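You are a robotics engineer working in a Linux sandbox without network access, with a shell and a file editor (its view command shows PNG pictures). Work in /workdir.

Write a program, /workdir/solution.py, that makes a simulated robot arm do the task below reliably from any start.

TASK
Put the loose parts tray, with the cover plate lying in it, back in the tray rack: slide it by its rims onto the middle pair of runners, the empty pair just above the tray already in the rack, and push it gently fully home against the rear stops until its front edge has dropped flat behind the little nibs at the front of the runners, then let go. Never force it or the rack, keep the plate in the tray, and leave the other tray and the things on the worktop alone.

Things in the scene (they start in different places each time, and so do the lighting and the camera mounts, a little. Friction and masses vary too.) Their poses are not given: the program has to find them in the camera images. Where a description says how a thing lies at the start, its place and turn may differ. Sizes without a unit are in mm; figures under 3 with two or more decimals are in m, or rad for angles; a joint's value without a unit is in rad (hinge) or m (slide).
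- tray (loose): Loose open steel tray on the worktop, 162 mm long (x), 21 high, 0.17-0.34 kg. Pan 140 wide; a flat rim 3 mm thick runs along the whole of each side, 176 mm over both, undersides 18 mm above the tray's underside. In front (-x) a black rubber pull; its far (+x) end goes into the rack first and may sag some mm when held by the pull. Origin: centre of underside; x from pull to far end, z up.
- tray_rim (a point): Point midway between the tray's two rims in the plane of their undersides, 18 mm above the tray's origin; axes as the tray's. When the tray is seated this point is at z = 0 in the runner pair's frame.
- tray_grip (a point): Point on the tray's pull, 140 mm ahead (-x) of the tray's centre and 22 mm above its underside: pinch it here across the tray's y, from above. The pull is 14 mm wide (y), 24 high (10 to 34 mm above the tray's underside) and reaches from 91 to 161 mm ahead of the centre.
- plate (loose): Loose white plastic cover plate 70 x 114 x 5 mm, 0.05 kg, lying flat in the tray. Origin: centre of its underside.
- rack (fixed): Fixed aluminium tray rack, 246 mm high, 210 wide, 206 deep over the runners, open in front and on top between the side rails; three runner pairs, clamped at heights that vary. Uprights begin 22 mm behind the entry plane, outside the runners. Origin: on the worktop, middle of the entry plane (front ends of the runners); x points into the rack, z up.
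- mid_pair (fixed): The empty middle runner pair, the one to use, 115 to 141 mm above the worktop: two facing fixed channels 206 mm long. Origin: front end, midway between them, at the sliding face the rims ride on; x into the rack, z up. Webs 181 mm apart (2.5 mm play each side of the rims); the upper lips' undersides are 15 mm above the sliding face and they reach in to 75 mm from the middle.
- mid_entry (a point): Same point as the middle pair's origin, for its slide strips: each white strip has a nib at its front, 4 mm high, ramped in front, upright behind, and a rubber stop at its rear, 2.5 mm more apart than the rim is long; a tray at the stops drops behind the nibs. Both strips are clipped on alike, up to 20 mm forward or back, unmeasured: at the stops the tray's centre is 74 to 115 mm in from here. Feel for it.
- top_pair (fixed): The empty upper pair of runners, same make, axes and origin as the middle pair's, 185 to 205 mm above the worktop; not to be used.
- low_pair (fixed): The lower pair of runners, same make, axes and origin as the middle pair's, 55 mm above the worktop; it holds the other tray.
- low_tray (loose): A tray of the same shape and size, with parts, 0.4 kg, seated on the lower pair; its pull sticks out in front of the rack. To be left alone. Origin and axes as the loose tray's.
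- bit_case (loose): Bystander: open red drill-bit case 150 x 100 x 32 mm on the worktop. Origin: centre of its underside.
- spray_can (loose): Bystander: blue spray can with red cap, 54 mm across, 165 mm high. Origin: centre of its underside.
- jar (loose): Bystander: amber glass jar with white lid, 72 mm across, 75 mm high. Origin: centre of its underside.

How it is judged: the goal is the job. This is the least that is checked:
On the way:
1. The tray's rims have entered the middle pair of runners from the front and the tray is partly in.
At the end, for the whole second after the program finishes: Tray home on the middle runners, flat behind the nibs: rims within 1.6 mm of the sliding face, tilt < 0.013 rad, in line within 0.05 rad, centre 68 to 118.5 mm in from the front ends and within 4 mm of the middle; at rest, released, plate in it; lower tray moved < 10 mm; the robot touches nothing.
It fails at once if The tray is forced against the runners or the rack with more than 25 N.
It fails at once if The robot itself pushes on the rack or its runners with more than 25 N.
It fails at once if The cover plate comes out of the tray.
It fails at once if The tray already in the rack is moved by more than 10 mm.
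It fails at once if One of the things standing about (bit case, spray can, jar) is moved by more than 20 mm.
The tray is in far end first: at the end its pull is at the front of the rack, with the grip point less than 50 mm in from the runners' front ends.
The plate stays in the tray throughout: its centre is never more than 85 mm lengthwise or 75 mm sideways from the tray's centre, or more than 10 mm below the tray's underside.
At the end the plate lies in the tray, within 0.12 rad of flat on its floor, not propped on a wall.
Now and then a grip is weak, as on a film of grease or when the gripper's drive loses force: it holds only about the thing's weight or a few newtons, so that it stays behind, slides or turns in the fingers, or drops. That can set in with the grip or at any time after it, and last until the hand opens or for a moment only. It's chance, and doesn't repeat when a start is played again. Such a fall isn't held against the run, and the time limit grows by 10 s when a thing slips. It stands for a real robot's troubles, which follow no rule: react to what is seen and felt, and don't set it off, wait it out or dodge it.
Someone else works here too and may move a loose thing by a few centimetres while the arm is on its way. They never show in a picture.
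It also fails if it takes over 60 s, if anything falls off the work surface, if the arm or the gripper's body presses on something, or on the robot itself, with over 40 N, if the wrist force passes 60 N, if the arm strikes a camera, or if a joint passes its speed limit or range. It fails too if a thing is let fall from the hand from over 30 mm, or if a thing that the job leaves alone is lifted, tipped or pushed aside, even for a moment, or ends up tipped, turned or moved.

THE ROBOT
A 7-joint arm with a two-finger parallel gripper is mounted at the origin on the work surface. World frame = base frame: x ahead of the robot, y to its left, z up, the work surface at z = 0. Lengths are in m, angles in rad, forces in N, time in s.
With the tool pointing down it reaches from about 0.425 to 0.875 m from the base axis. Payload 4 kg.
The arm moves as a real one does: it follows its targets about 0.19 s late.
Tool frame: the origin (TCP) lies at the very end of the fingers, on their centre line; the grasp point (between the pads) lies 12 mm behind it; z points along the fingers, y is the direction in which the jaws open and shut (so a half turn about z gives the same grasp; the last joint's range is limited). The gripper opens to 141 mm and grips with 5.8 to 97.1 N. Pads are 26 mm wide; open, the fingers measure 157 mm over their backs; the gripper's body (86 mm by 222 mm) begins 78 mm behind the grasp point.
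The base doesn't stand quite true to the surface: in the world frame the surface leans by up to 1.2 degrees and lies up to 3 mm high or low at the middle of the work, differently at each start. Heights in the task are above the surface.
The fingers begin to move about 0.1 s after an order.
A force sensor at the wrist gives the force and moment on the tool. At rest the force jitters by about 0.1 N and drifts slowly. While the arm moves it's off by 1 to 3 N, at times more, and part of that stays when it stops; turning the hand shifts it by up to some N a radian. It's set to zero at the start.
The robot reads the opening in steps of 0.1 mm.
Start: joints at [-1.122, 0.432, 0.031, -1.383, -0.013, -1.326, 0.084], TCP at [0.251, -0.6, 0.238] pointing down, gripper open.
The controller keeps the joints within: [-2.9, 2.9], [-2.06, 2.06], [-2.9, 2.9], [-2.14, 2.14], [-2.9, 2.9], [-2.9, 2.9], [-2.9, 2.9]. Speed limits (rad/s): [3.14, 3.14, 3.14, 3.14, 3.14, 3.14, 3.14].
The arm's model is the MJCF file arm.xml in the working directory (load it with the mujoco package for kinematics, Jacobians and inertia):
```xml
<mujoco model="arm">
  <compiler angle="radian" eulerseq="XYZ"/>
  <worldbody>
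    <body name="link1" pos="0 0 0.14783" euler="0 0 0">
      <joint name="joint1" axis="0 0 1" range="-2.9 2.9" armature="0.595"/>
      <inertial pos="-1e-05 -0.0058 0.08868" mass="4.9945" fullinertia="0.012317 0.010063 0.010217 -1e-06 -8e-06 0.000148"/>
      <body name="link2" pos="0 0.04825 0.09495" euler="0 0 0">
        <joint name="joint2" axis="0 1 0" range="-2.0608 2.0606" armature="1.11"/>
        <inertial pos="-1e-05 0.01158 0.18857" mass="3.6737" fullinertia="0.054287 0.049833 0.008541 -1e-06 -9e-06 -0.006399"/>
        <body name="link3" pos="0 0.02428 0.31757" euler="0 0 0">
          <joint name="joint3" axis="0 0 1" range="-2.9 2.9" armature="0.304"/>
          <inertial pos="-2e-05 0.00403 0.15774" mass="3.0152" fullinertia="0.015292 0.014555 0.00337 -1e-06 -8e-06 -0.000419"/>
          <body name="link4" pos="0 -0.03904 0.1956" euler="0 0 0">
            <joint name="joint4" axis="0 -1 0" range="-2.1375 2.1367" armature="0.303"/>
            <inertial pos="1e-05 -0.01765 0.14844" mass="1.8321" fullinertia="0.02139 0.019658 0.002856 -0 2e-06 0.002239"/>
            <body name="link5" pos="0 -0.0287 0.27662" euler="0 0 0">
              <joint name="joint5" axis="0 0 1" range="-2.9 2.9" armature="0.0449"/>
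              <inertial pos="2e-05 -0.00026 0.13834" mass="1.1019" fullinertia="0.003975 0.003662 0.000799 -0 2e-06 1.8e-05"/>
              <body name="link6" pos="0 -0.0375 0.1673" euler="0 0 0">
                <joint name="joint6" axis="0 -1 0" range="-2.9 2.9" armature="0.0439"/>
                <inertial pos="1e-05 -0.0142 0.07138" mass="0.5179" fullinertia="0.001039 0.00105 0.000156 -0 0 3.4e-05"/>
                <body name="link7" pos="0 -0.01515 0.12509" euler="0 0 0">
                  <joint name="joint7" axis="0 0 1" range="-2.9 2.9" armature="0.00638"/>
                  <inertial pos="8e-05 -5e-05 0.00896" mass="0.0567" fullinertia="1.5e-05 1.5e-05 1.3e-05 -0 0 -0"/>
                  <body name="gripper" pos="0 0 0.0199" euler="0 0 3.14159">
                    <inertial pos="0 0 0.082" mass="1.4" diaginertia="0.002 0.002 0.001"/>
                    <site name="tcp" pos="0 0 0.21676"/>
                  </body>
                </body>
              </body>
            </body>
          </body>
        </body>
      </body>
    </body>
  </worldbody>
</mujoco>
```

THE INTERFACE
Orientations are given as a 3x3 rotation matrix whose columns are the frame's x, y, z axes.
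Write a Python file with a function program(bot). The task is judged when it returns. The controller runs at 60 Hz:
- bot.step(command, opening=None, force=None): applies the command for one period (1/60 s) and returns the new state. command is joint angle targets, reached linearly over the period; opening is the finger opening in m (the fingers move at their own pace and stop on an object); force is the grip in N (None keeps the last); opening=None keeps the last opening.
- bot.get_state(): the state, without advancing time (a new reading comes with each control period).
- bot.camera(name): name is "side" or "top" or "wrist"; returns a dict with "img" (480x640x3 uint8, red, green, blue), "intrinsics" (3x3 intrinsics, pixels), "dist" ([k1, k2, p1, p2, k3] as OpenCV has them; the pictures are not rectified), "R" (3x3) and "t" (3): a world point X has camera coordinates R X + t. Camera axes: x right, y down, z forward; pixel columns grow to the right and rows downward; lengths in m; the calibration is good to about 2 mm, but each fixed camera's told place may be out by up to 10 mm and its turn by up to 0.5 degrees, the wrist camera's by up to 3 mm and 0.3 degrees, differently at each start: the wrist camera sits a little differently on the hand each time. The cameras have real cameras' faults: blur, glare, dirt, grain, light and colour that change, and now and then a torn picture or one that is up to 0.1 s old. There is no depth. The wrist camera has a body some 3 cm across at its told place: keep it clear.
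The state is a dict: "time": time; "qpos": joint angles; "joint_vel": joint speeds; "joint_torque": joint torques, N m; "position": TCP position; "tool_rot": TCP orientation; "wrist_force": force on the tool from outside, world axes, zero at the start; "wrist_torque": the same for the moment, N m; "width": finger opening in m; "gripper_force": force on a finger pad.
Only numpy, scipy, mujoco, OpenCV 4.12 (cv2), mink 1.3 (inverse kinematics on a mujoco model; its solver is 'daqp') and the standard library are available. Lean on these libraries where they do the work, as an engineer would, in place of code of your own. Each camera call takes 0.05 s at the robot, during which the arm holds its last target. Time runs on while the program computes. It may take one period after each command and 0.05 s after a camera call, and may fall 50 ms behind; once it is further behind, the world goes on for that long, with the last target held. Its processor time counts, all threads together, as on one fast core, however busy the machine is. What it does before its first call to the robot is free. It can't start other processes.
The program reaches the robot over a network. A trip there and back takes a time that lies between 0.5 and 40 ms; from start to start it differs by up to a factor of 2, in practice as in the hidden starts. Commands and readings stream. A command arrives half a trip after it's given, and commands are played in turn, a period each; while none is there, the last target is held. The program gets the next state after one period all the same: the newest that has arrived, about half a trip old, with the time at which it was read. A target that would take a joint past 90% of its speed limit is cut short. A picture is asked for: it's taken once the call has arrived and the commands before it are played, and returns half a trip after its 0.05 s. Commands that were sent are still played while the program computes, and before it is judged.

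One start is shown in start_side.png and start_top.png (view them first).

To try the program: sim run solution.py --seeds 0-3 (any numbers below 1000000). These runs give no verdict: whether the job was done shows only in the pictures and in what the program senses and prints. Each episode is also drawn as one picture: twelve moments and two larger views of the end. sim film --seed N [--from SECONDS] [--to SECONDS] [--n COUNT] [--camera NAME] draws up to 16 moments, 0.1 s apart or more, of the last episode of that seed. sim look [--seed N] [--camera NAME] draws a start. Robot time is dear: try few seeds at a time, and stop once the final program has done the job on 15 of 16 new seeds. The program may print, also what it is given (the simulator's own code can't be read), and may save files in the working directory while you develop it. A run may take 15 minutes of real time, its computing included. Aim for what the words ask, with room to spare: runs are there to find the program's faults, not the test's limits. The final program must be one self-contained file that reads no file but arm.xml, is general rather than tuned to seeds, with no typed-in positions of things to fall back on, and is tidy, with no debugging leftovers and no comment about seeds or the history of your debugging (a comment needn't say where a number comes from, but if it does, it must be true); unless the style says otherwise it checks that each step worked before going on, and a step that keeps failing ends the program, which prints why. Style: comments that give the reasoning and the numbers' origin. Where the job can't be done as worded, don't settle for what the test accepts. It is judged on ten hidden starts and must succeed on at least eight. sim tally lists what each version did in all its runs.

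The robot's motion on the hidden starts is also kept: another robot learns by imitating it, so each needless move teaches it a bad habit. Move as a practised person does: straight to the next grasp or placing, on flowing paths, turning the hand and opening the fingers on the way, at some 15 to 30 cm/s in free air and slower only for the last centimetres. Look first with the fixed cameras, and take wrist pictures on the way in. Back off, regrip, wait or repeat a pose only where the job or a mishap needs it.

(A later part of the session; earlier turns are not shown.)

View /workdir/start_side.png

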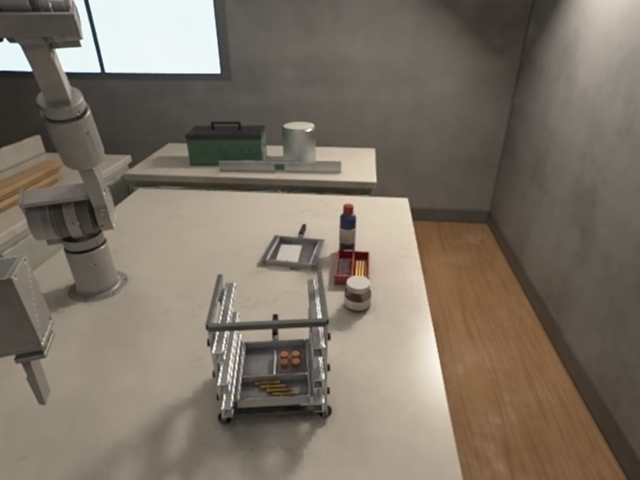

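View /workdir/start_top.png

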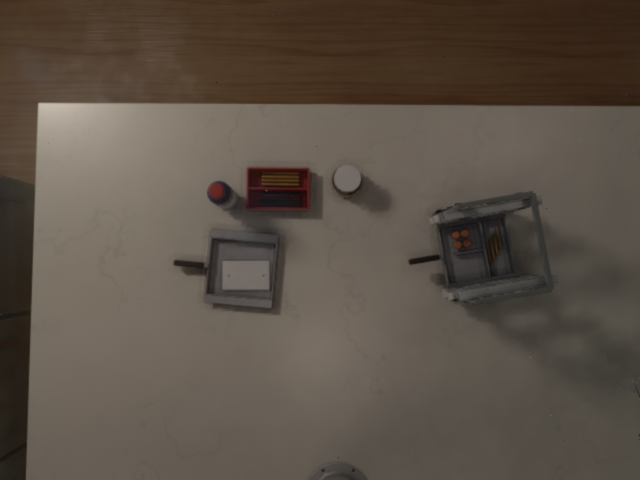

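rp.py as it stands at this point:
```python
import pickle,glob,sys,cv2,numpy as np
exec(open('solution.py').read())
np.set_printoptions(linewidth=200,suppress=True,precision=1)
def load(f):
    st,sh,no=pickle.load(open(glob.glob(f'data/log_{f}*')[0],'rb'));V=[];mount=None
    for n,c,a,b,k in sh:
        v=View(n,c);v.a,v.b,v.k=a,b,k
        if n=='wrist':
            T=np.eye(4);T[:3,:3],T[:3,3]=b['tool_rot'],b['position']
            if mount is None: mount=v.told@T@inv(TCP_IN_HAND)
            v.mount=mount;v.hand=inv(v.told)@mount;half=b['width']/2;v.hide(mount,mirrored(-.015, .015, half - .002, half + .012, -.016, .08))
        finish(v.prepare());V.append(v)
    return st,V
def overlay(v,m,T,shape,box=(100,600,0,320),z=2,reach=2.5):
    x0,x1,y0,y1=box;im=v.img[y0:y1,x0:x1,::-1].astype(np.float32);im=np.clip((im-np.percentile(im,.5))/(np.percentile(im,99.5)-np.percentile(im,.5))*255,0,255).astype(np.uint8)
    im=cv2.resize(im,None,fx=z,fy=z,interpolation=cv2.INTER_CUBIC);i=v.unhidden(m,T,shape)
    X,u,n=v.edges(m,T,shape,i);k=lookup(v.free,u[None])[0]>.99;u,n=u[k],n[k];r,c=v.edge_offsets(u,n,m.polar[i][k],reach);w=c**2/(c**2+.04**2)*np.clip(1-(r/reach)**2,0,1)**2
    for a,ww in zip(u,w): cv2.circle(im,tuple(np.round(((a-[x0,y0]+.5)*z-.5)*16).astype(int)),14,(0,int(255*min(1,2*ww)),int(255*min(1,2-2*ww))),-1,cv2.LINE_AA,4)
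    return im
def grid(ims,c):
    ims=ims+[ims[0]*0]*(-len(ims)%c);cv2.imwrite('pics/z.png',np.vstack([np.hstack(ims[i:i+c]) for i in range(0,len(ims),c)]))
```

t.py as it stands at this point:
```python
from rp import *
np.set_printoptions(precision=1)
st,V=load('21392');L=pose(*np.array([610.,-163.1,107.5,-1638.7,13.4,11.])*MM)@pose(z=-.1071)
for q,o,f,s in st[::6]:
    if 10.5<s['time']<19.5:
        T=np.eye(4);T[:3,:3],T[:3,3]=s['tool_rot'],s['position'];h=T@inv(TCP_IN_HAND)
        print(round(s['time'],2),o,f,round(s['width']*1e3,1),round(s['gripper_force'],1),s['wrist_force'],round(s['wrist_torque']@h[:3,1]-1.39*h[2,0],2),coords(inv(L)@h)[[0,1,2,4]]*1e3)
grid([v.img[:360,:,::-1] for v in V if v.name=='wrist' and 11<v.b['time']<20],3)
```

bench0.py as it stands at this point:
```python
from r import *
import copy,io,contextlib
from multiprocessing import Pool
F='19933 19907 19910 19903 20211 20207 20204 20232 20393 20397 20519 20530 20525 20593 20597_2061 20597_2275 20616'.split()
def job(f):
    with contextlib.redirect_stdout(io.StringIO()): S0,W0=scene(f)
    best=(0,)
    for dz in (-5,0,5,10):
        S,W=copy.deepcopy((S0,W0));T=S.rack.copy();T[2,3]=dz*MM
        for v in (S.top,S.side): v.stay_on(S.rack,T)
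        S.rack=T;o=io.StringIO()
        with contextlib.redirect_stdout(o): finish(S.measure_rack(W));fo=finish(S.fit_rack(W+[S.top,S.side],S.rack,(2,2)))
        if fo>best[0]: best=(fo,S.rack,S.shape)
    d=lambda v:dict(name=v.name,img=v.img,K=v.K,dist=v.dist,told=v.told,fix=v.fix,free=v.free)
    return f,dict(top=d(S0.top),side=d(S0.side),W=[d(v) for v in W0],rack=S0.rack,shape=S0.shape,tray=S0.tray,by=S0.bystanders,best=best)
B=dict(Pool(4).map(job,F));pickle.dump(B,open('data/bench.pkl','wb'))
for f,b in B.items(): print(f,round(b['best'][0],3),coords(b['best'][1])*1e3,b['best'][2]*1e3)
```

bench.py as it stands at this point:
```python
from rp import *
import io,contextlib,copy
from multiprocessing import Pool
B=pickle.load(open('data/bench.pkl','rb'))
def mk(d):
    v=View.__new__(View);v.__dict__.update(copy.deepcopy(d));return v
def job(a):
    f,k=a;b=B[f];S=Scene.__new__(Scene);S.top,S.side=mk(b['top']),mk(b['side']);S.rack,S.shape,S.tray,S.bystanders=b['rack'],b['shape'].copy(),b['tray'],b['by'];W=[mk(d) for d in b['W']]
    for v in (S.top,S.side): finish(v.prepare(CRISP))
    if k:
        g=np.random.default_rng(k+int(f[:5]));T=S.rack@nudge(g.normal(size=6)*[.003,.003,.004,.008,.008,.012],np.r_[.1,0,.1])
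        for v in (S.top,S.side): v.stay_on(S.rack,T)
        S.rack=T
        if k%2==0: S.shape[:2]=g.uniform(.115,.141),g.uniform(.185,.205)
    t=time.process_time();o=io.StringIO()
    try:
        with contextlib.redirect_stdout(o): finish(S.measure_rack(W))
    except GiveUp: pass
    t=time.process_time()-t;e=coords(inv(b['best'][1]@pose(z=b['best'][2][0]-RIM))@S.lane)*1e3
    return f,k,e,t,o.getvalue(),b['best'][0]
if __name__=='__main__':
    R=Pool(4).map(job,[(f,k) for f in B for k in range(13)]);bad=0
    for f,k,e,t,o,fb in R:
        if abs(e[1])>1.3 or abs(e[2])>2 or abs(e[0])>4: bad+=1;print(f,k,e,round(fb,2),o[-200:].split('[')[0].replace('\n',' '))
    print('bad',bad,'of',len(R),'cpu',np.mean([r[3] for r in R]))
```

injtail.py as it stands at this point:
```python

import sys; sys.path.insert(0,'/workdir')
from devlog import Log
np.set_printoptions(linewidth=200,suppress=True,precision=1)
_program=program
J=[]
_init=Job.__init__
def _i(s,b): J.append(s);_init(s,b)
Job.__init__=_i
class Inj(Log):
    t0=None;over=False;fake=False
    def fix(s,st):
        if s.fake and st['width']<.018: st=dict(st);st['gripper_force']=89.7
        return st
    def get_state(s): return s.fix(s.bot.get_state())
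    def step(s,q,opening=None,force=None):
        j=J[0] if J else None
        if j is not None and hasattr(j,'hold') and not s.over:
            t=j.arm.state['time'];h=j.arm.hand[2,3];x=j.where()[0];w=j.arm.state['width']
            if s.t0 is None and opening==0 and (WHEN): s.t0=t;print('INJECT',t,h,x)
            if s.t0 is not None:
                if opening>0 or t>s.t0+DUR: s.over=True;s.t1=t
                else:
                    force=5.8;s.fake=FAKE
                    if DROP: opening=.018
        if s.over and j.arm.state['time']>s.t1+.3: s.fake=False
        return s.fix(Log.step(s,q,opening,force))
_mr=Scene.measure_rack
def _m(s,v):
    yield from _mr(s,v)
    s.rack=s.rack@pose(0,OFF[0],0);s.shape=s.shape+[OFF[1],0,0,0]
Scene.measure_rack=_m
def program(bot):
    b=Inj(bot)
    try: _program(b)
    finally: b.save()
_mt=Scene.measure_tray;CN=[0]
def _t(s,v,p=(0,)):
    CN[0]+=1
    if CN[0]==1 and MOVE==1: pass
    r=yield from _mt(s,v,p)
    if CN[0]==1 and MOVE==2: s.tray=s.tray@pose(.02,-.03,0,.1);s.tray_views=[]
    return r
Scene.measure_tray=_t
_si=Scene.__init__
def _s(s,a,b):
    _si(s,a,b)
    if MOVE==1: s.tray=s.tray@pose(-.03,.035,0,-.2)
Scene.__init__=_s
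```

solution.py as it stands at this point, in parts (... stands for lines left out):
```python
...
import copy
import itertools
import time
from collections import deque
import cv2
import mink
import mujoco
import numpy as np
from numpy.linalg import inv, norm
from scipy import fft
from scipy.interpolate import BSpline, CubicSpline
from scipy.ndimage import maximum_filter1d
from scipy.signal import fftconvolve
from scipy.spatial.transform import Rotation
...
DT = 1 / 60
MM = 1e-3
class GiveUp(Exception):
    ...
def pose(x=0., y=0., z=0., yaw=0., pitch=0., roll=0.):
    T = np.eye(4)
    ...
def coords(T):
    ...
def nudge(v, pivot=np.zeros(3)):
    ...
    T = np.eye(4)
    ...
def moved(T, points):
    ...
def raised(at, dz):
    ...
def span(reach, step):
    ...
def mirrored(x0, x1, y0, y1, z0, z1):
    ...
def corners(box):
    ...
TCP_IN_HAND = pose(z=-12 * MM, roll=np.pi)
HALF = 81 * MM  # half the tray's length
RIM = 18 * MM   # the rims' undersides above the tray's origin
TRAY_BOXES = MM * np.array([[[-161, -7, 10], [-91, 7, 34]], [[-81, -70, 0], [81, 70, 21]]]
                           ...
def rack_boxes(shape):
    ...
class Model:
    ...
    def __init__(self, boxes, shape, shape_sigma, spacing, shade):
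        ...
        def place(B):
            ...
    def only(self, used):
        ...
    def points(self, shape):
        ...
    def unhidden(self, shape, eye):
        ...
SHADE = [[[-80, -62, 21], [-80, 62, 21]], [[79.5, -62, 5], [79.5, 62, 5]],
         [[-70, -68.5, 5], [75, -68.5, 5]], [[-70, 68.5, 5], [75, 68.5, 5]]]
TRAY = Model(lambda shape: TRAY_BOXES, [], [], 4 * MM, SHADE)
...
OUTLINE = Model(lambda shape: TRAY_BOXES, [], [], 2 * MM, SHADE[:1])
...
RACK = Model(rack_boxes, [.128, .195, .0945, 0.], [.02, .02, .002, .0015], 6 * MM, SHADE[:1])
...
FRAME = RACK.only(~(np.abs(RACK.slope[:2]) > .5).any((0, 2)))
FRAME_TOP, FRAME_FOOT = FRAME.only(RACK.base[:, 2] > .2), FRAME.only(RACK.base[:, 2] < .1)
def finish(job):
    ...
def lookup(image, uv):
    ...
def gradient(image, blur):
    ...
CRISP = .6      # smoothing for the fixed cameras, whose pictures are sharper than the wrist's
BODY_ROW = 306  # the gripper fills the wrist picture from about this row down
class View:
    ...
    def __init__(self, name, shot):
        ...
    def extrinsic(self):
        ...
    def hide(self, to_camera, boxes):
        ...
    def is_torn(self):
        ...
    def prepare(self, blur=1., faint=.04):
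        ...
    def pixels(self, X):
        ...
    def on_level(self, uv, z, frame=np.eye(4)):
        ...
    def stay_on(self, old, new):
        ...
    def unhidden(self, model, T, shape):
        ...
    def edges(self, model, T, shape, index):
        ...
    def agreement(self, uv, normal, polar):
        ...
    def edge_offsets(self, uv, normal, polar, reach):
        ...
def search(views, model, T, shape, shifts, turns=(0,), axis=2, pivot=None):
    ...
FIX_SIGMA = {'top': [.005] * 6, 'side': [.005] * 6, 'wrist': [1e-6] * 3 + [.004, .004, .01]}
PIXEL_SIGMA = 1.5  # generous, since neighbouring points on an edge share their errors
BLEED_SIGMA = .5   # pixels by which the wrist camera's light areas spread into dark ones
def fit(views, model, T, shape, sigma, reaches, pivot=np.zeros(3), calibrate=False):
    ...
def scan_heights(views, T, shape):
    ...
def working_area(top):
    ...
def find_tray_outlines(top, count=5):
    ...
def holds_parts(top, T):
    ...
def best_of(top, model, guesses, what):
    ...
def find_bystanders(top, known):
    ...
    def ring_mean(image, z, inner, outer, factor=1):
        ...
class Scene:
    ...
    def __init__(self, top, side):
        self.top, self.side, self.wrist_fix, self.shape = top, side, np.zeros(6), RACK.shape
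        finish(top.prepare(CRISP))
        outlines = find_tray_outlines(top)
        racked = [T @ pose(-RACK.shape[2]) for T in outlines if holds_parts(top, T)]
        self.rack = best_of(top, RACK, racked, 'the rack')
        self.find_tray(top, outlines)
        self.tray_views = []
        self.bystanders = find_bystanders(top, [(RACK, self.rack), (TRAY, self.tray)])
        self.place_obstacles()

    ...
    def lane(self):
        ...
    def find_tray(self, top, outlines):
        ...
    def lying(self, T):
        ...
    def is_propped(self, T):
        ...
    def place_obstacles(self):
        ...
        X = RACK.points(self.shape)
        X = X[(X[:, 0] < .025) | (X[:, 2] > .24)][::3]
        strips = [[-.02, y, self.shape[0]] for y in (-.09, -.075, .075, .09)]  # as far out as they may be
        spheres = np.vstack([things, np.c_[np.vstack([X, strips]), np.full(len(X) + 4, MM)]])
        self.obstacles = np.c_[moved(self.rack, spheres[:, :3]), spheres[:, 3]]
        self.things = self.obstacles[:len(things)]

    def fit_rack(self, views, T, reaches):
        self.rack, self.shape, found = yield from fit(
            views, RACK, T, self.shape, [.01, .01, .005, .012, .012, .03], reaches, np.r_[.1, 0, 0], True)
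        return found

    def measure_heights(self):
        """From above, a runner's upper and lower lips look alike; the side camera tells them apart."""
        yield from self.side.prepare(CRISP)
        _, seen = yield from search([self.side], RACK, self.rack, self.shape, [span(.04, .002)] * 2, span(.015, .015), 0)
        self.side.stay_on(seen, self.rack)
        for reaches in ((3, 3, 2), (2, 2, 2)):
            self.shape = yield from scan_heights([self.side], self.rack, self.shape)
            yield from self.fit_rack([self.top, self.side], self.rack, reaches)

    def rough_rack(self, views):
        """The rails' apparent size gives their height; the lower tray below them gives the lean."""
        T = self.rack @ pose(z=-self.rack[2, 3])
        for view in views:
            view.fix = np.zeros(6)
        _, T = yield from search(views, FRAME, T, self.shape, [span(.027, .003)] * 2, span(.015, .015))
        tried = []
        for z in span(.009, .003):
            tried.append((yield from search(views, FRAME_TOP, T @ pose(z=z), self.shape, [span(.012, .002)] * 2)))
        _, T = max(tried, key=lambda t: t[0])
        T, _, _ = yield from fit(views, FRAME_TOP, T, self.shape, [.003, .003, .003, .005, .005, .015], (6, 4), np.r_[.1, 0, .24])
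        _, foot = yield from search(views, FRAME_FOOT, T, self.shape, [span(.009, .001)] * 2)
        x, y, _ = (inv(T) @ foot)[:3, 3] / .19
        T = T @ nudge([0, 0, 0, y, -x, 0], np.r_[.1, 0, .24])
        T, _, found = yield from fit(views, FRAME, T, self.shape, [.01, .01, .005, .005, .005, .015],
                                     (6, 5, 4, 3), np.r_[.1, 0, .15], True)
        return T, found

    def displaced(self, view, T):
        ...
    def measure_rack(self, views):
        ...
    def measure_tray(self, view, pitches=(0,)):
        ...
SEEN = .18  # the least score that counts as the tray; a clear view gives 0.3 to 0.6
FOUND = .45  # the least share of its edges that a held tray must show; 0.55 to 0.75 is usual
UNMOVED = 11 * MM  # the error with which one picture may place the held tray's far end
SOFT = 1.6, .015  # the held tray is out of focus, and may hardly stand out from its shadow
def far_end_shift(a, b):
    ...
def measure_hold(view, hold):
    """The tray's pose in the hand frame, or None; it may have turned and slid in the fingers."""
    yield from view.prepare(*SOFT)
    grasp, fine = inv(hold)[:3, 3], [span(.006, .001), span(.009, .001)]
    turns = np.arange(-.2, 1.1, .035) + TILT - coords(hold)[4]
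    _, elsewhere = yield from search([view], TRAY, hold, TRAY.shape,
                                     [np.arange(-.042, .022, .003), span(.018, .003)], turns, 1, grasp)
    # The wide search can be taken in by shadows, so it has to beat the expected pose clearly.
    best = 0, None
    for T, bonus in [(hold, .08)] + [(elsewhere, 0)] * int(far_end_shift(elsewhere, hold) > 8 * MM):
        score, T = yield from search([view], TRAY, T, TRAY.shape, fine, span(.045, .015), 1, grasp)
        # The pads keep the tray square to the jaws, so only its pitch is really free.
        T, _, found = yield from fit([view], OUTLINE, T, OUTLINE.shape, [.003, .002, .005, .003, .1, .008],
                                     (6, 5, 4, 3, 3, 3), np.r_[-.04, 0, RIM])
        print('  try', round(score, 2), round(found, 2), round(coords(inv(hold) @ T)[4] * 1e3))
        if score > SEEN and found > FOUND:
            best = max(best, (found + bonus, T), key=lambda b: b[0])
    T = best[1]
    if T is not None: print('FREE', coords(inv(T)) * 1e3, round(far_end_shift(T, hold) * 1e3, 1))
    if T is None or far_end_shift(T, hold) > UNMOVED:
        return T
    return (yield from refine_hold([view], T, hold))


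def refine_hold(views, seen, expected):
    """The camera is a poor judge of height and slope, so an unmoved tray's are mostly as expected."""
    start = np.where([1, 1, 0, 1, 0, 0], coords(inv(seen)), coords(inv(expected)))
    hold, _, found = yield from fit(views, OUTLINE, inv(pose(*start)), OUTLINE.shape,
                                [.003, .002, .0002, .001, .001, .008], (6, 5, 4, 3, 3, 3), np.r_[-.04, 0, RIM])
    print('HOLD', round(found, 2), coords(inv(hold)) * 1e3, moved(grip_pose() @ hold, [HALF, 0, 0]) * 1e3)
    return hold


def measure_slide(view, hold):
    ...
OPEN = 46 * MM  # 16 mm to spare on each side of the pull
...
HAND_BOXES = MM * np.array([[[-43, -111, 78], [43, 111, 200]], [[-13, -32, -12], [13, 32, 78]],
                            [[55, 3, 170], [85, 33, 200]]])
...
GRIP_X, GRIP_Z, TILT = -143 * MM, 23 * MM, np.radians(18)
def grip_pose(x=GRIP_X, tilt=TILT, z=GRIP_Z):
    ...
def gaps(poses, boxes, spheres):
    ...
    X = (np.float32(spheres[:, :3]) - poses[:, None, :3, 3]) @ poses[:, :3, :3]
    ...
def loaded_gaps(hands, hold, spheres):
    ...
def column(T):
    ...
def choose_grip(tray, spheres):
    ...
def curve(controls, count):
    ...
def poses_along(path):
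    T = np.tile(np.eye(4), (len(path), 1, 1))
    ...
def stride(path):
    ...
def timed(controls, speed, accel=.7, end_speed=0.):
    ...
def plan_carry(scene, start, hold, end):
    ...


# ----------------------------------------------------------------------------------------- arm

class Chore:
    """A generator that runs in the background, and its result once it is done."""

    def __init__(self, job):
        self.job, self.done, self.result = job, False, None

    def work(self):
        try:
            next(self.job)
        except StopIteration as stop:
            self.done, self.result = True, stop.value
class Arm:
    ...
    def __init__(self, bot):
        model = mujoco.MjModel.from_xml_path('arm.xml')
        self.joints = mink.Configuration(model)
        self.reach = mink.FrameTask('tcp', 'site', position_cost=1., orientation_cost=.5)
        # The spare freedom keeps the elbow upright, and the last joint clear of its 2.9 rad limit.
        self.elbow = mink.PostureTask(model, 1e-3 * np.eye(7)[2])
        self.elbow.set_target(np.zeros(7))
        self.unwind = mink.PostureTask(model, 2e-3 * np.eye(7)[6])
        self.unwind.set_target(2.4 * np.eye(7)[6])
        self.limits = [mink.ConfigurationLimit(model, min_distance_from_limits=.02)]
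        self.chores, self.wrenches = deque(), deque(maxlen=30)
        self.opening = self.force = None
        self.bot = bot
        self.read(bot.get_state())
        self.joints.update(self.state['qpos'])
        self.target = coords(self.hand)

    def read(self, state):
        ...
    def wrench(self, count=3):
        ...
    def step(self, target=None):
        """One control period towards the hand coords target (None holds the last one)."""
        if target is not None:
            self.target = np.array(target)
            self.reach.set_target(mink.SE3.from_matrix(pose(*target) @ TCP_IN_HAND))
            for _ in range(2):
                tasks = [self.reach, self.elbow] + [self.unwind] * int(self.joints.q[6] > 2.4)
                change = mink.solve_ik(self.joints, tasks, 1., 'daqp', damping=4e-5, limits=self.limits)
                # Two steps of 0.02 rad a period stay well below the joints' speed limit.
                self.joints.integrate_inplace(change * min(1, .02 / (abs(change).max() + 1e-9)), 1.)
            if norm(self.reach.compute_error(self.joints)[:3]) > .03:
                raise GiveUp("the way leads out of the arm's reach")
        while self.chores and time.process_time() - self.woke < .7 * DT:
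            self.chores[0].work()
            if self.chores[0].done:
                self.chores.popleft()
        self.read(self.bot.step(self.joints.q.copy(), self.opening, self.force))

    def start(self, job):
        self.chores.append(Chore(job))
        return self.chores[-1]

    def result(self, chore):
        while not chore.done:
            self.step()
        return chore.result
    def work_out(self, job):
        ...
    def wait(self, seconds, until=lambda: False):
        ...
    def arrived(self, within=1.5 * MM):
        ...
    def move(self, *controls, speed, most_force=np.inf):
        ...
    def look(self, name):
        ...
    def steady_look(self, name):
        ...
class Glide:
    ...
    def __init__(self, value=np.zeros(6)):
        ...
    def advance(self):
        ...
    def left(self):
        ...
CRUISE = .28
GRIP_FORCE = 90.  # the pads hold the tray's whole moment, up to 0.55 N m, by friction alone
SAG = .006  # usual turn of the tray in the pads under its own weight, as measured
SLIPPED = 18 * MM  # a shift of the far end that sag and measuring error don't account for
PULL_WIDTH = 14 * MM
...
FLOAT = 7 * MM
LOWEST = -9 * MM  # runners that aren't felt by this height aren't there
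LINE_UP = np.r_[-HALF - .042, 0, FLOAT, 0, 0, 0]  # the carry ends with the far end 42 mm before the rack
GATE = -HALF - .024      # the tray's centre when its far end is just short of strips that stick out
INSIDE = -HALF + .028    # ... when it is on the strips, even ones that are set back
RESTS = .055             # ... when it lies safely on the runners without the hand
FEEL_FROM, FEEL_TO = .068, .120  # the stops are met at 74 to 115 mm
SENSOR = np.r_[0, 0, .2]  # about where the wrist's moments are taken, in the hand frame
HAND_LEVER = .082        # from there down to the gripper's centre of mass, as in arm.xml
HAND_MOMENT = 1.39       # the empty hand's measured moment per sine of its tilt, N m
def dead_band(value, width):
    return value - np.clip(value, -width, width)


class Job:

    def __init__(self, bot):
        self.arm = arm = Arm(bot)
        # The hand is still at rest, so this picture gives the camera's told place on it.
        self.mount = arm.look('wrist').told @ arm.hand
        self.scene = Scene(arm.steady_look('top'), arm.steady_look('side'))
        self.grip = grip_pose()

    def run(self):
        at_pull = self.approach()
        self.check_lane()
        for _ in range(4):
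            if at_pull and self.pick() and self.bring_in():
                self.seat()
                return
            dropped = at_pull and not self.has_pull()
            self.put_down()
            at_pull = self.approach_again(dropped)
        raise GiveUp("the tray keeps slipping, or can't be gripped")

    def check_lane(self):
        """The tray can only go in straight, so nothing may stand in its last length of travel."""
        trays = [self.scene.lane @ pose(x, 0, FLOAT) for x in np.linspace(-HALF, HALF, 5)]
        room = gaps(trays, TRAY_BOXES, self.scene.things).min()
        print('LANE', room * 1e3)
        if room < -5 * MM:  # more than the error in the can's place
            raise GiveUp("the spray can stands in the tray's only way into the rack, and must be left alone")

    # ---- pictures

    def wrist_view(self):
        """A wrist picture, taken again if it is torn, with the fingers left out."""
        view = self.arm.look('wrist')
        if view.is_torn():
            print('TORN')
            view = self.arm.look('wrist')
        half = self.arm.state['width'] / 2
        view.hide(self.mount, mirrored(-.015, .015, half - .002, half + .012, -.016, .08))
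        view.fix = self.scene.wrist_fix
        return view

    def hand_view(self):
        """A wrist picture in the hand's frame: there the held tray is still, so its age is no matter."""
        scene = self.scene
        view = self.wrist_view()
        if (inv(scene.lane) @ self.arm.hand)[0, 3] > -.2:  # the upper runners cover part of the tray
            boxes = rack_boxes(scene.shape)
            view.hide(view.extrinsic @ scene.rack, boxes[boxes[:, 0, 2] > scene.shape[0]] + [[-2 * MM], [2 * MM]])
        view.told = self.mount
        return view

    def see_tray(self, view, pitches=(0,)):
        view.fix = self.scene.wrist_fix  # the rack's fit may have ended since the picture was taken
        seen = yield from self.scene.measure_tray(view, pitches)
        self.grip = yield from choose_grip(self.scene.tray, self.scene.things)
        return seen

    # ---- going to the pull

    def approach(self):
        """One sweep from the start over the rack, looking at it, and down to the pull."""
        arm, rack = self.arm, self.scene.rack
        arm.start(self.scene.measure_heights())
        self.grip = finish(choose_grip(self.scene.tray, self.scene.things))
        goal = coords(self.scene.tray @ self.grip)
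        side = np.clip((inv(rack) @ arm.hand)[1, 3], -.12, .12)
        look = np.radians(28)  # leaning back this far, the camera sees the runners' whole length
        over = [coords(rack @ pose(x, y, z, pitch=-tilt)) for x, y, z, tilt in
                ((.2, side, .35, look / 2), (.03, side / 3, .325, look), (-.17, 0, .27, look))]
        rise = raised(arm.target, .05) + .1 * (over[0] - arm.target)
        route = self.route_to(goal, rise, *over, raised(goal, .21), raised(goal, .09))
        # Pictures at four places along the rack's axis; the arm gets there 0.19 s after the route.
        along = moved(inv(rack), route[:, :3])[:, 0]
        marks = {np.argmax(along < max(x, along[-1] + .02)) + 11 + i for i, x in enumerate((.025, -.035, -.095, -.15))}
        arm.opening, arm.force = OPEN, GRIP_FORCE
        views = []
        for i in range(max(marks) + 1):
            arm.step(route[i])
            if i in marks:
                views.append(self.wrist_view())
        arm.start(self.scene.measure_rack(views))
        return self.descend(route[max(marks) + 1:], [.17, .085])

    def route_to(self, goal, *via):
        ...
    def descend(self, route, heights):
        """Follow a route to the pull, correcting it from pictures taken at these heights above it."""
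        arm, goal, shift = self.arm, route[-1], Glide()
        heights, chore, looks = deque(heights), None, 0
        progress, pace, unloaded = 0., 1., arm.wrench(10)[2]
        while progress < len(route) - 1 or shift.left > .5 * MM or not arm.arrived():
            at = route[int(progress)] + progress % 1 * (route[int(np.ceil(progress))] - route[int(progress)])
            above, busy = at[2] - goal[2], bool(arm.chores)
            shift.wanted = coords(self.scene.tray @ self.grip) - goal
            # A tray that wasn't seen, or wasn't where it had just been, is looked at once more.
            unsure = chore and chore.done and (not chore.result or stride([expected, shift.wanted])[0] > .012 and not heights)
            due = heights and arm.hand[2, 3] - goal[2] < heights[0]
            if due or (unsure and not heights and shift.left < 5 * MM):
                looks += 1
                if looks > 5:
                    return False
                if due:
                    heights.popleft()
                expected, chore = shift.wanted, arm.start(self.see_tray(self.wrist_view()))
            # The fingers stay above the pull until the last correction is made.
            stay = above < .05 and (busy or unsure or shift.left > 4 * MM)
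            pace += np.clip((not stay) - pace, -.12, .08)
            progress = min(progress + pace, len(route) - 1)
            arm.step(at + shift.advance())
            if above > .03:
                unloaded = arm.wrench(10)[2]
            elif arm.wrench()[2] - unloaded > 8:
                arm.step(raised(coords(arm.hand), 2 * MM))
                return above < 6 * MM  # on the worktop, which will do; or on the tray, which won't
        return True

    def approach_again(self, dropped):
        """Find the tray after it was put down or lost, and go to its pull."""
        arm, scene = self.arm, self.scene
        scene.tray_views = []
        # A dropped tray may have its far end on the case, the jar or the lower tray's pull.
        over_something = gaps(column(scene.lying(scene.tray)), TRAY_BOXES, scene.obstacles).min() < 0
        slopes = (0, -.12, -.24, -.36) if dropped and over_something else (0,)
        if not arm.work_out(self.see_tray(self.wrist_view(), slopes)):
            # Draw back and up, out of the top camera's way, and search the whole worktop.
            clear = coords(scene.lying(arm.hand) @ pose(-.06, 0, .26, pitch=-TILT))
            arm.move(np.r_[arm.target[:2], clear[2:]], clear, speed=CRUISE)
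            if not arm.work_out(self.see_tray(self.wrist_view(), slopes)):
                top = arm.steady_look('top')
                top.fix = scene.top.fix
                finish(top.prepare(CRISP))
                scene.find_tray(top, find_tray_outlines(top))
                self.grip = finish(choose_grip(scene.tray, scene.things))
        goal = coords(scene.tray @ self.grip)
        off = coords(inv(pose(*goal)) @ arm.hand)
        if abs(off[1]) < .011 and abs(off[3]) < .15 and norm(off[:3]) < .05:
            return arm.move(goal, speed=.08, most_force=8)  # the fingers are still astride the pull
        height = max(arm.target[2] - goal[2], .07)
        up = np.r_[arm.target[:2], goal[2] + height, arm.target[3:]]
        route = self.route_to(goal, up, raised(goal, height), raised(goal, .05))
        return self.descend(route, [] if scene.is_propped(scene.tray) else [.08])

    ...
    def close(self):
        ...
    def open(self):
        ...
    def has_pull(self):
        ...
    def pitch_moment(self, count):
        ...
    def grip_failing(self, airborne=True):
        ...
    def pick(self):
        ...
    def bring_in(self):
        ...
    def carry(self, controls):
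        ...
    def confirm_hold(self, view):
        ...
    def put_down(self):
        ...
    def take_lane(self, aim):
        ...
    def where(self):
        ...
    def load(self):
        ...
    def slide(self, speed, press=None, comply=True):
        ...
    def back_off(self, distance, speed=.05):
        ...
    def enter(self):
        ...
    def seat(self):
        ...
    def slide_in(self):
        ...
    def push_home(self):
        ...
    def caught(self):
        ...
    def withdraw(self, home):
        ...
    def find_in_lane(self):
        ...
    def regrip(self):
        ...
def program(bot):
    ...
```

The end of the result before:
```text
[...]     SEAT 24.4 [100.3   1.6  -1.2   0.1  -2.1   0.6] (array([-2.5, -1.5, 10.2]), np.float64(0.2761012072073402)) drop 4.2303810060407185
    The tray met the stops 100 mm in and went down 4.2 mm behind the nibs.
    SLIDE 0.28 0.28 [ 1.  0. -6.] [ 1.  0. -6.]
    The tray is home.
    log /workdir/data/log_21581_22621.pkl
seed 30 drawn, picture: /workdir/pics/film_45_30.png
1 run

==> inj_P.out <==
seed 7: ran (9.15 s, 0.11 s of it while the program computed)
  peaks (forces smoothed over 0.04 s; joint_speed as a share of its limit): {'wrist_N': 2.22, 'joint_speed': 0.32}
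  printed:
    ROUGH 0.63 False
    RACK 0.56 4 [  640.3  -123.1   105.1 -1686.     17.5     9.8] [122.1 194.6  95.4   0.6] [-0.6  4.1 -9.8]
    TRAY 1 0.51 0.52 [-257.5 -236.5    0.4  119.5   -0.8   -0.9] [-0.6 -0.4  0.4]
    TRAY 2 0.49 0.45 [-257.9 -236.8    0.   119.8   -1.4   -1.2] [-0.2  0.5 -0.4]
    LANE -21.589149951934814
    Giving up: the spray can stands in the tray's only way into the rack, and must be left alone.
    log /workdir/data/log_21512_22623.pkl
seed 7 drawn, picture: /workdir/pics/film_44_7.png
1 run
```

```bash
cd /workdir && cat > sp.py <<'EOF'
import pickle,glob,sys,numpy as np
for f in sys.argv[1:]:
    st,sh,no=pickle.load(open(glob.glob(f'data/log_{f}*')[0],'rb'))
    t=np.array([s[3]['time'] for s in st]);p=np.array([s[3]['position'] for s in st]);g=np.arange(0,min(t[-1],22),.25)
    q=np.array([np.interp(g,t,p[:,i]) for i in range(3)]).T
    print(f,' '.join('%d'%v for v in np.linalg.norm(np.diff(q,axis=0),axis=1)*400));print('   shots',[round(a['time'],1) for n,c,a,b,k in sh if n=='wrist'])
EOF
python sp.py 21578 21581 21588 21512 21352 21116 21121 21366
```

```text
21578 0 0 0 11 25 27 26 26 26 26 26 27 27 27 24 21 22 21 21 26 27 26 19 17 11 3 2 1 0 1 0 0 0 4 7 3 0 0 2 17 15 2 0 0 0 0 0 0 2 11 9 3 0 5 7 3 0 0 4 18 18 22 18 24 18 5 3 2 0 0 2 2 2 2 2 2 2 2 2 4 8 9 6 4 5 4 0
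   shots [0.0, 3.5, 3.8, 4.1, 4.4, 5.5, 6.0, 7.5, 10.6, 11.5, 12.4, 15.2, 16.2, 20.6, 24.5]
21581 0 0 0 10 25 27 27 27 27 26 26 26 28 23 21 23 21 23 24 23 17 14 6 1 0 0 0 0 0 0 0 0 0 2 1 1 0 0 0 1 7 6 1 0 0 8 21 15 14 12 4 3 1 0 1 2 2 2 2 2 2 2 2 2 4 8 8 7 5 0 0 0 0 6 6 2 1 0 8 6 2 1 1 1 1 1 2
   shots [0.0, 3.2, 3.5, 3.8, 4.1, 4.9, 5.3, 9.0, 11.9, 12.4, 16.8, 17.5, 24.7]
21588 0 0 1 15 25 26 26 26 26 27 27 24 23 21 23 21 29 26 28 27 27 24 19 14 7 2 0 5 7 2 0 0 4 17 21 22 21 26 24 24 19 5 1 2 0 0 0 0 8 14 11 8 5 2 0 0 0 0 1 0 0 4 17 16 7 10 2 2 0 0 0 0 0 1 2 2 2 2 2 2 2 2 6 7 7 6 6
   shots [0.0, 2.8, 3.1, 3.3, 3.6, 5.3, 5.8, 8.8, 10.2, 11.2, 13.8, 15.9, 16.3, 21.3, 25.9]
21512 0 0 1 12 28 25 26 26 26 26 27 27 24 23 21 24 20 28 27 26 21 18 12 4 0 0 1 0 2 7 5
   shots [0.0, 3.0, 3.3, 3.6, 3.9, 5.0, 5.5]
21352 0 0 1 12 26 25 26 26 26 26 27 21 21 23 21 24 29 27 27 24 24 17 16 17 6 4 7 4 0 0 2 15 17 22 18 24 24 23 10 3 2 1 0 0 2 2 2 2 2 2 2 2 2 3 7 8 7 5 5 3 1 1 1 1 1 0 0 0 0 0 0 0 1 0 0 1 1 12 12
   shots [0.0, 2.6, 2.9, 3.2, 3.5, 5.2, 5.7, 8.3, 9.6, 14.1, 18.9]
21116 0 0 0 11 24 25 26 25 26 26 26 27 24 19 22 22 23 24 27 20 17 10 3 2 4 7 2 0 0 5 19 15 14 13 3 2 2 2 2 2 2 2 2 2 2 2 3 7 8 7 5 5 3 1 0 1 1 1 1 1 0 0 0 1 0 0 0 1 14 11
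   shots [0.0, 3.0, 3.1, 3.4, 3.7, 4.0, 4.7, 5.2, 7.9, 8.4, 12.4, 16.7]
21121 0 0 1 12 26 26 26 26 26 26 27 27 28 21 22 21 21 23 26 26 20 17 12 6 3 7 5 1 0 0 10 18 20 18 22 23 17 4 2 3 1 1 2 2 2 2 2 2 2 2 3 7 7 7 6 5 4 1 1 1 1 1 1 1 1 1 1 0 0 0 1 0 0 1 0 3 16 7
   shots [0.0, 3.2, 3.5, 3.8, 4.1, 5.0, 5.6, 8.2, 9.2, 13.4, 18.6]
21366 0 0 0 12 25 26 26 26 25 26 27 28 21 21 21 22 24 27 27 26 23 17 14 6 2 6 6 2 1 0 0 11 18 21 18 22 23 17 4 3 1 2 2 2 2 0 0 1 0 1 0 1 1 0 1 0 2 0 1 0 2 0 1 0 1 1 0 1 0 2 1 1 0 2 2 1 3 3 2 1 2 4 7 9 7 5 5
   shots [0.0, 2.9, 3.2, 3.5, 3.8, 5.1, 5.6, 8.4, 9.4, 21.1, 27.5]
```

```bash
cd /workdir && cat > t.py <<'EOF'
from rp import *
import re
from multiprocessing import Pool
def j(f):
    st,V=load(f);N=pickle.load(open(glob.glob(f'data/log_{f}*')[0],'rb'))[2];out=[]
    W=[v for v in V[7:] if v.name=='wrist' and v.b['width']>.04 and v.hand[2,3]<.215 and v.b['time']<8];g=np.random.default_rng(0)
    for v in W:
        v.fix=N['fix'];finish(v.prepare(1.2,.03));S=lambda T:finish(search([v],TRAY,T,TRAY.shape,[span(.06,.003),span(.015,.003)],span(.06,.06)))
        ok=[S(N['tray']@pose(*g.normal(size=2)*.004,0,g.normal()*.015))[0] for _ in range(4)];bad=[0]
        for _ in range(25):
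            a=g.uniform(0,7);r=g.uniform(.02,.05);sc,T=S(N['tray']@pose(r*np.cos(a),r*np.sin(a),0,g.uniform(-.25,.25)*g.integers(2)))
            if norm(moved(T,[GRIP_X,0,0])-moved(N['tray'],[GRIP_X,0,0]))>.009: bad.append(sc)
        out.append('%.2f/%.2f'%(min(ok),max(bad)))
    return f,out
for r in Pool(4).map(j,['20530','20519','20521','20525','20593','20597_2061','20597_2275']): print(r)
EOF
OPENBLAS_NUM_THREADS=1 python t.py; grep -n "def rough_rack" -A95 solution.py
```

```text
('20530', ['0.50/0.32', '0.38/0.20'])
('20519', ['0.41/0.28', '0.34/0.12'])
('20521', ['0.47/0.22', '0.38/0.31'])
('20525', ['0.52/0.35', '0.42/0.29'])
('20593', ['0.58/0.39', '0.51/0.27'])
('20597_2061', ['0.43/0.27', '0.47/0.31'])
('20597_2275', ['0.51/0.30', '0.47/0.26'])
587:    def rough_rack(self, views):
588-        """The rails' apparent size gives their height; the lower tray below them gives the lean."""
589-        T = self.rack @ pose(z=-self.rack[2, 3])
590-        for view in views:
591-            view.fix = np.zeros(6)
592-        _, T = yield from search(views, FRAME, T, self.shape, [span(.027, .003)] * 2, span(.015, .015))
593-        tried = []
594-        for z in span(.009, .003):
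595-            tried.append((yield from search(views, FRAME_TOP, T @ pose(z=z), self.shape, [span(.012, .002)] * 2)))
596-        _, T = max(tried, key=lambda t: t[0])
597-        T, _, _ = yield from fit(views, FRAME_TOP, T, self.shape, [.003, .003, .003, .005, .005, .015], (6, 4), np.r_[.1, 0, .24])
598-        _, foot = yield from search(views, FRAME_FOOT, T, self.shape, [span(.009, .001)] * 2)
599-        x, y, _ = (inv(T) @ foot)[:3, 3] / .19
600-        T = T @ nudge([0, 0, 0, y, -x, 0], np.r_[.1, 0, .24])
601-        T, _, found = yield from fit(views, FRAME, T, self.shape, [.01, .01, .005, .005, .005, .015],
602-                                     (6, 5, 4, 3), np.r_[.1, 0, .15], True)
603-        return T, found
604-
605-    def displaced(self, view, T):
606-        """Whether the picture shows the rack elsewhere than at T, as one older than its pose does."""
607-        near, _ = yield from search([view], FRAME, T, self.shape, [span(.002, .001)] * 2)
608-        far, _ = yield from search([view], FRAME, T, self.shape, [span(.03, .0015), span(.012, .0015)])
609-        return far > near + .05
610-
611-    def measure_rack(self, views):
612-        """Fit the rack, and the cameras' errors, to the wrist views and the fixed ones together."""
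613-        fixed, first_guess, tray_guess = [self.top, self.side], self.rack, self.top.told @ self.tray
614-        for view in views:
615-            yield from view.prepare()
616-        T, found = yield from self.rough_rack(views)
617-        doubt = found < .5  # four good pictures give about 0.6
618-        for view in views:
619-            doubt |= yield from self.displaced(view, T)
620-        print('ROUGH', round(found, 2), doubt)
621-        if doubt:  # one old picture spoils the fit to the others too, so each is left out in turn
622-            tried = []
623-            for rest in itertools.combinations(views, len(views) - 1):
624-                T, found = yield from self.rough_rack(rest)
625-                tried.append((found, T, list(rest), rest[0].fix))
626-            _, T, views, fix = max(tried, key=lambda t: t[0])
627-            for view in views:
628-                view.fix = fix
629-        for view in fixed:
630-            view.stay_on(first_guess, T)
631-        for reaches in ((4, 3, 3), (3, 2.5, 2, 2)):
632-            self.shape = yield from scan_heights(views + [self.side], T, self.shape)
633-            found = yield from self.fit_rack(views + fixed, T, reaches)
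634-            T = self.rack
635-        print('RACK', round(found, 2), len(views), coords(self.lane) * 1e3, self.shape * 1e3, views[0].fix[3:] * 1e3)
636-        if found < .35:  # good fits give about 0.5
637-            raise GiveUp("can't measure the rack in the wrist pictures")
638-        self.wrist_fix = views[0].fix
639-        self.tray = self.lying(inv(self.top.extrinsic) @ tray_guess)
640-        self.place_obstacles()
641-
642-    def measure_tray(self, view, pitches=(0,)):
643-        """Find the tray on the worktop, some centimetres from where it was; True if it is there.
644-
645-        pitches are the slopes to try for a tray whose far end may be propped on something.
646-        """
647-        yield from view.prepare(1.2, .03)
648-        tried = []
649-        for pitch in pitches:
650-            T = self.lying(self.tray) @ nudge([0, 0, -.01 * (pitch < 0), 0, pitch, 0], TRAY_BOXES[0, 0] * [1, 0, 1])
651-            score, T = yield from search([view], TRAY, T, TRAY.shape, [span(.06, .003)] * 2, span(.3, .06))
652-            tried.append((score - .06 * (pitch < 0), T))  # a slope is hard to see, so it has to show clearly
653-        score, T = max(tried, key=lambda t: t[0])
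654-        if score < SEEN:
655-            return False
656-        z_sigma, pitch_sigma = (.002, .04) if self.is_propped(T) else (.0005, .002)
657-        # If it hasn't moved, the earlier picture, which shows the whole tray, is used as well.
658-        views = [view] + [v for v in self.tray_views if norm((T - self.tray)[:2, 3]) < .014]
659-        _, T = yield from search(views, TRAY, T, TRAY.shape, [span(.012, .001), span(.005, .001)], span(.04, .02))
660-        T, _, found = yield from fit(views, TRAY, T, TRAY.shape,
661-                                     [.003, .003, z_sigma, .002, pitch_sigma, .02], (4, 4, 3, 3, 2.5))
662-        print('TRAY', len(views), round(score, 2), round(found, 2), coords(inv(self.rack) @ T) * 1e3, (T - self.tray)[:3, 3] * 1e3)
663-        self.tray, self.tray_views = T, views
664-        return True
665-
666-
667-SEEN = .18  # the least score that counts as the tray; a clear view gives 0.3 to 0.6
668-FOUND = .45  # the least share of its edges that a held tray must show; 0.55 to 0.75 is usual
669-UNMOVED = 11 * MM  # the error with which one picture may place the held tray's far end
670-SOFT = 1.6, .015  # the held tray is out of focus, and may hardly stand out from its shadow
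671-
672-
673-def far_end_shift(a, b):
674-    return norm(moved(a, [HALF, 0, 0]) - moved(b, [HALF, 0, 0]))
675-
676-
677-def measure_hold(view, hold):
678-    """The tray's pose in the hand frame, or None; it may have turned and slid in the fingers."""
679-    yield from view.prepare(*SOFT)
680-    grasp, fine = inv(hold)[:3, 3], [span(.006, .001), span(.009, .001)]
681-    turns = np.arange(-.2, 1.1, .035) + TILT - coords(hold)[4]
682-    _, elsewhere = yield from search([view], TRAY, hold, TRAY.shape,
```

```bash
cd /workdir && cat > e14.py <<'EOF'
exec(open('ed.py').read())
rep('''    def rough_rack(self, views):
        """The rails' apparent size gives their height; the lower tray below them gives the lean."""
''','''    def fit_frame(self, views):
        """The rack's pose from the wrist views, and the share of its frame's edges that was found.

        The rails' apparent size gives their height; the lower tray below them gives the lean.
        """
''')
between("    def measure_rack(self, views):","    def measure_tray(",'''    def locate_rack(self, views):
        """Place the rack by the wrist views, and with it all that the top camera has seen."""
        tray_in_top = self.top.told @ self.tray
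        for view in views:
            yield from view.prepare()
        T, found = yield from self.fit_frame(views)
        doubt = found < .5  # four good pictures give about 0.6
        for view in views:
            doubt |= yield from self.displaced(view, T)
        print('ROUGH', round(found, 2), doubt)
        fix = views[0].fix
        if doubt:  # one old picture spoils the fit to the others too, so each is left out in turn
            tried = []
            for rest in itertools.combinations(views, len(views) - 1):
                T, found = yield from self.fit_frame(rest)
                tried.append((found, T, list(rest), rest[0].fix))
            _, T, views, fix = max(tried, key=lambda t: t[0])
        for view in views:
            view.fix = fix
        for view in self.top, self.side:
            view.stay_on(self.rack, T)
        self.rack, self.rack_views, self.wrist_fix = T, views, fix
        self.tray = self.lying(inv(self.top.extrinsic) @ tray_in_top)
        self.place_obstacles()

    def measure_rack(self):
        """Fit the whole rack, and the cameras' errors, to the wrist views and the fixed ones together."""
        views = self.rack_views + [self.side]
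        for reaches in ((4, 3, 3), (3, 2.5, 2, 2)):
            self.shape = yield from scan_heights(views, self.rack, self.shape)
            found = yield from self.fit_rack(views + [self.top], reaches)
        print('RACK', round(found, 2), len(views), coords(self.lane) * 1e3, self.shape * 1e3, views[0].fix[3:] * 1e3)
        if found < .35:  # good fits give about 0.5
            raise GiveUp("can't measure the rack in the wrist pictures")
        self.wrist_fix = views[0].fix
        self.place_obstacles()

''')
between("    def fit_rack(self, views, T, reaches):","        return found",'''    def fit_rack(self, views, reaches):
        self.rack, self.shape, found = yield from fit(
            views, RACK, self.rack, self.shape, [.01, .01, .005, .012, .012, .03], reaches, np.r_[.1, 0, 0], True)
''')
rep("self.fit_rack([self.top, self.side], self.rack, reaches)","self.fit_rack([self.top, self.side], reaches)")
rep("        self.tray_views = []\n        self.bystanders","        self.rack_views, self.tray_views = [], []\n        self.bystanders")
rep('''            score, T = yield from search([view], TRAY, T, TRAY.shape, [span(.06, .003)] * 2, span(.3, .06))
            tried.append((score - .06 * (pitch < 0), T))  # a slope is hard to see, so it has to show clearly
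''','''            for turn in (.06, .3):  # a tray that hasn't been turned is found sooner
                score, seen = yield from search([view], TRAY, T, TRAY.shape, [span(.06, .003)] * 2, span(turn, .06))
                if score > 2 * SEEN:
                    break
            tried.append((score - .06 * (pitch < 0), seen))  # a slope is hard to see, so it has to show clearly
''')
between("    grasp, fine = inv(hold)[:3, 3]","    if T is not None: print",'''    grasp = inv(hold)[:3, 3]
    found, T = yield from fit_hold(view, hold, grasp)
    if found < FOUND + .1:
        turns = np.arange(-.2, 1.1, .035) + TILT - coords(hold)[4]
        shifts = [np.arange(-.042, .022, .003), span(.018, .003)]
        _, elsewhere = yield from search([view], TRAY, hold, TRAY.shape, shifts, turns, 1, grasp)
        rival, elsewhere = yield from fit_hold(view, elsewhere, grasp)
        # This wide search can be taken in by shadows, so it has to beat the expected pose clearly.
        if rival > found + .08:
            found, T = rival, elsewhere
    if found < FOUND:
        return None
''')
rep("    if T is None or far_end_shift(T, hold) > UNMOVED:","    if far_end_shift(T, hold) > UNMOVED:")
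rep("def measure_hold(view, hold):",'''def fit_hold(view, guess, grasp):
    """The share of its edges that the held tray shows near a guess, and its pose there."""
    shifts = [span(.006, .001), span(.009, .001)]
    _, T = yield from search([view], TRAY, guess, TRAY.shape, shifts, span(.045, .015), 1, grasp)
    # The pads keep the tray square to the jaws, so only its pitch is really free.
    T, _, found = yield from fit([view], OUTLINE, T, OUTLINE.shape, [.003, .002, .005, .003, .1, .008],
                                 HOLD_REACHES, IN_VIEW)
    print('  try', round(found, 2))
    return found, T


def measure_hold(view, hold):''')
rep('''OUTLINE.shape,
                                [.003, .002, .0002, .001, .001, .008], (6, 5, 4, 3, 3, 3), np.r_[-.04, 0, RIM])''','''OUTLINE.shape,
                                    [.003, .002, .0002, .001, .001, .008], HOLD_REACHES, IN_VIEW)''')
rep("SOFT = 1.6,","IN_VIEW = np.r_[-.04, 0, RIM]  # the middle of the part of the held tray that the camera sees\nHOLD_REACHES = 6, 5, 4, 3, 3, 3\nSOFT = 1.6,")
rep('''    def __init__(self, job):
        self.job, self.done, self.result = job, False, None
''','''    def __init__(self, job, can_wait):
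        self.job, self.can_wait, self.done, self.result = job, can_wait, False, None
''')
rep('''            self.chores[0].work()
            if self.chores[0].done:
                self.chores.popleft()
''','''            chore = min(self.chores, key=lambda c: c.can_wait)
            chore.work()
            if chore.done:
                self.chores.remove(chore)
''')
rep('''    def start(self, job):
        self.chores.append(Chore(job))
''','''    def start(self, job, can_wait=False):
        """Chores are done in turn, but one that can wait gives way to later ones."""
        self.chores.append(Chore(job, can_wait))
''')
rep("self.chores, self.wrenches = deque(), deque(maxlen=30)","self.chores, self.wrenches = [], deque(maxlen=30)")
rep('''        arm.start(self.scene.measure_rack(views))
        return self.descend(route[max(marks) + 1:], [.17, .085])
''','''        arm.start(self.scene.locate_rack(views))
        measuring = arm.start(self.scene.measure_rack(), can_wait=True)
        at_pull = self.descend(route[max(marks) + 1:], [.17, .09])
        arm.result(measuring)
        return at_pull
''')
between("    def see_tray(self","    # ---- going",'''    def see_tray(self, view, pitches=(0,)):
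        """Find the tray and choose a grip. Returns how far off it was; None if it isn't seen."""
        scene = self.scene
        view.fix, before = scene.wrist_fix, scene.tray  # the rack's fit may have changed these by now
        seen = yield from scene.measure_tray(view, pitches)
        self.grip = yield from choose_grip(scene.tray, scene.things)
        return stride([coords(before), coords(scene.tray)])[0] if seen else None

''')
rep("above, busy = at[2] - goal[2], bool(arm.chores)","above, busy = at[2] - goal[2], chore and not chore.done")
rep("unsure = chore and chore.done and (not chore.result or stride([expected, shift.wanted])[0] > .012 and not heights)","unsure = chore and chore.done and (chore.result is None or chore.result > .02)")
rep("expected, chore = shift.wanted, arm.start(self.see_tray(self.wrist_view()))","chore = arm.start(self.see_tray(self.wrist_view()))")
rep("stay = above < .05 and (busy or unsure or shift.left > 4 * MM)","stay = above < .045 and (busy or unsure or shift.left > 4 * MM)")
rep('''        if not arm.work_out(self.see_tray(self.wrist_view(), slopes)):
            # Draw''','''        if arm.work_out(self.see_tray(self.wrist_view(), slopes)) is None:
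            # Draw''')
rep("            if not arm.work_out(self.see_tray(self.wrist_view(), slopes)):","            if arm.work_out(self.see_tray(self.wrist_view(), slopes)) is None:")
save()
EOF
python e14.py
sed -i 's/finish(S.measure_rack(W))/finish(S.locate_rack(W));finish(S.measure_rack())/' bench.py
sed -i 's/^def _m(s,v):/def _m(s):/; s/yield from _mr(s,v)/yield from _mr(s)/' injtail.py
sed -i 's/for k in range(13)/for k in range(5)/' bench.py; OPENBLAS_NUM_THREADS=1 python bench.py
cat > t.py <<'EOF'
from rp import *
for f in ['19907','18738','18752','20393','20397','20396','21392','21160','21588']:
    st,V=load(f);print('---',f)
    for v in V[7:]:
        if v.name=='wrist' and .01<v.b['width']<.02 and v.b['time']<12:
            v.told=v.mount;v.fix=np.r_[0,0,0,0,0,-.01];print(round(v.b['time'],1));finish(measure_hold(v,inv(grip_pose(-.152 if f=='19907' else GRIP_X)@pose(pitch=-SAG))))
EOF
OPENBLAS_NUM_THREADS=1 python t.py | grep -v HOLD | tr '\n' ' ' | sed 's/---/\n/g'
```

```text
bad 0 of 85 cpu 1.6010475888117646

 19907 8.1   try 0.43   try 0.3 9.1   try 0.55 FREE [-152.2   -2.8   23.4    8.7 -351.7    3.3] 7.8 
 18738 8.1   try 0.41   try 0.41 9.9   try 0.68 FREE [-146.1   -2.6   21.3   10.2 -489.2   -1. ] 36.4 
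 18752 8.1   try 0.68 FREE [-145.2    0.4   36.3   13.3 -384.4    3.3] 27.9 10.2   try 0.67 FREE [-146.3    0.1   30.7   12.7 -428.7    7. ] 32.4 
 20393 8.1   try 0.4   try 0.67 FREE [-142.2    0.8   28.1   11.3 -632.6   -1.7] 75.2 
 20397 8.2   try 0.54   try 0.55 FREE [-146.4   -0.6   23.1   -3.9 -370.9    0.8] 11.9 8.8   try 0.25   try 0.62 FREE [-142.5   -0.7   31.7   17.3 -771.    -5.7] 109.3 
 20396 8.2   try 0.45   try 0.53 FREE [-142.6   -1.8   15.7    9.2 -373.7   -1. ] 4.9 8.5   try 0.28   try 0.84 FREE [-141.4   -3.2   23.3   14.8 -732.7   -6.8] 92.4 
 21392 8.8   try 0.74 FREE [-141.6    1.3   25.3    1.8 -318.6    1.4] 3.0 10.0   try 0.64 FREE [-141.8    1.2   23.     2.1 -337.2    2.3] 4.5 11.2   try 0.47   try 0.73 FREE [-141.9    1.3   26.1    5.9 -521.1    5.3] 48.3 
 21160 8.7   try 0.11   try 0.72 FREE [-141.5   -0.7   31.2    7.9 -796.4   -2.4] 114.2 
 21588 8.8   try 0.74 FREE [-143.3   -0.4   26.6    2.6 -317.4    2.2] 3.1 10.3   try 0.68 FREE [-143.    -0.2   25.     4.  -323.7   -1.8] 2.9 11.3   try 0.72 FREE [-143.2   -0.2   25.3    7.3 -491.1   -0.8] 40.8
```

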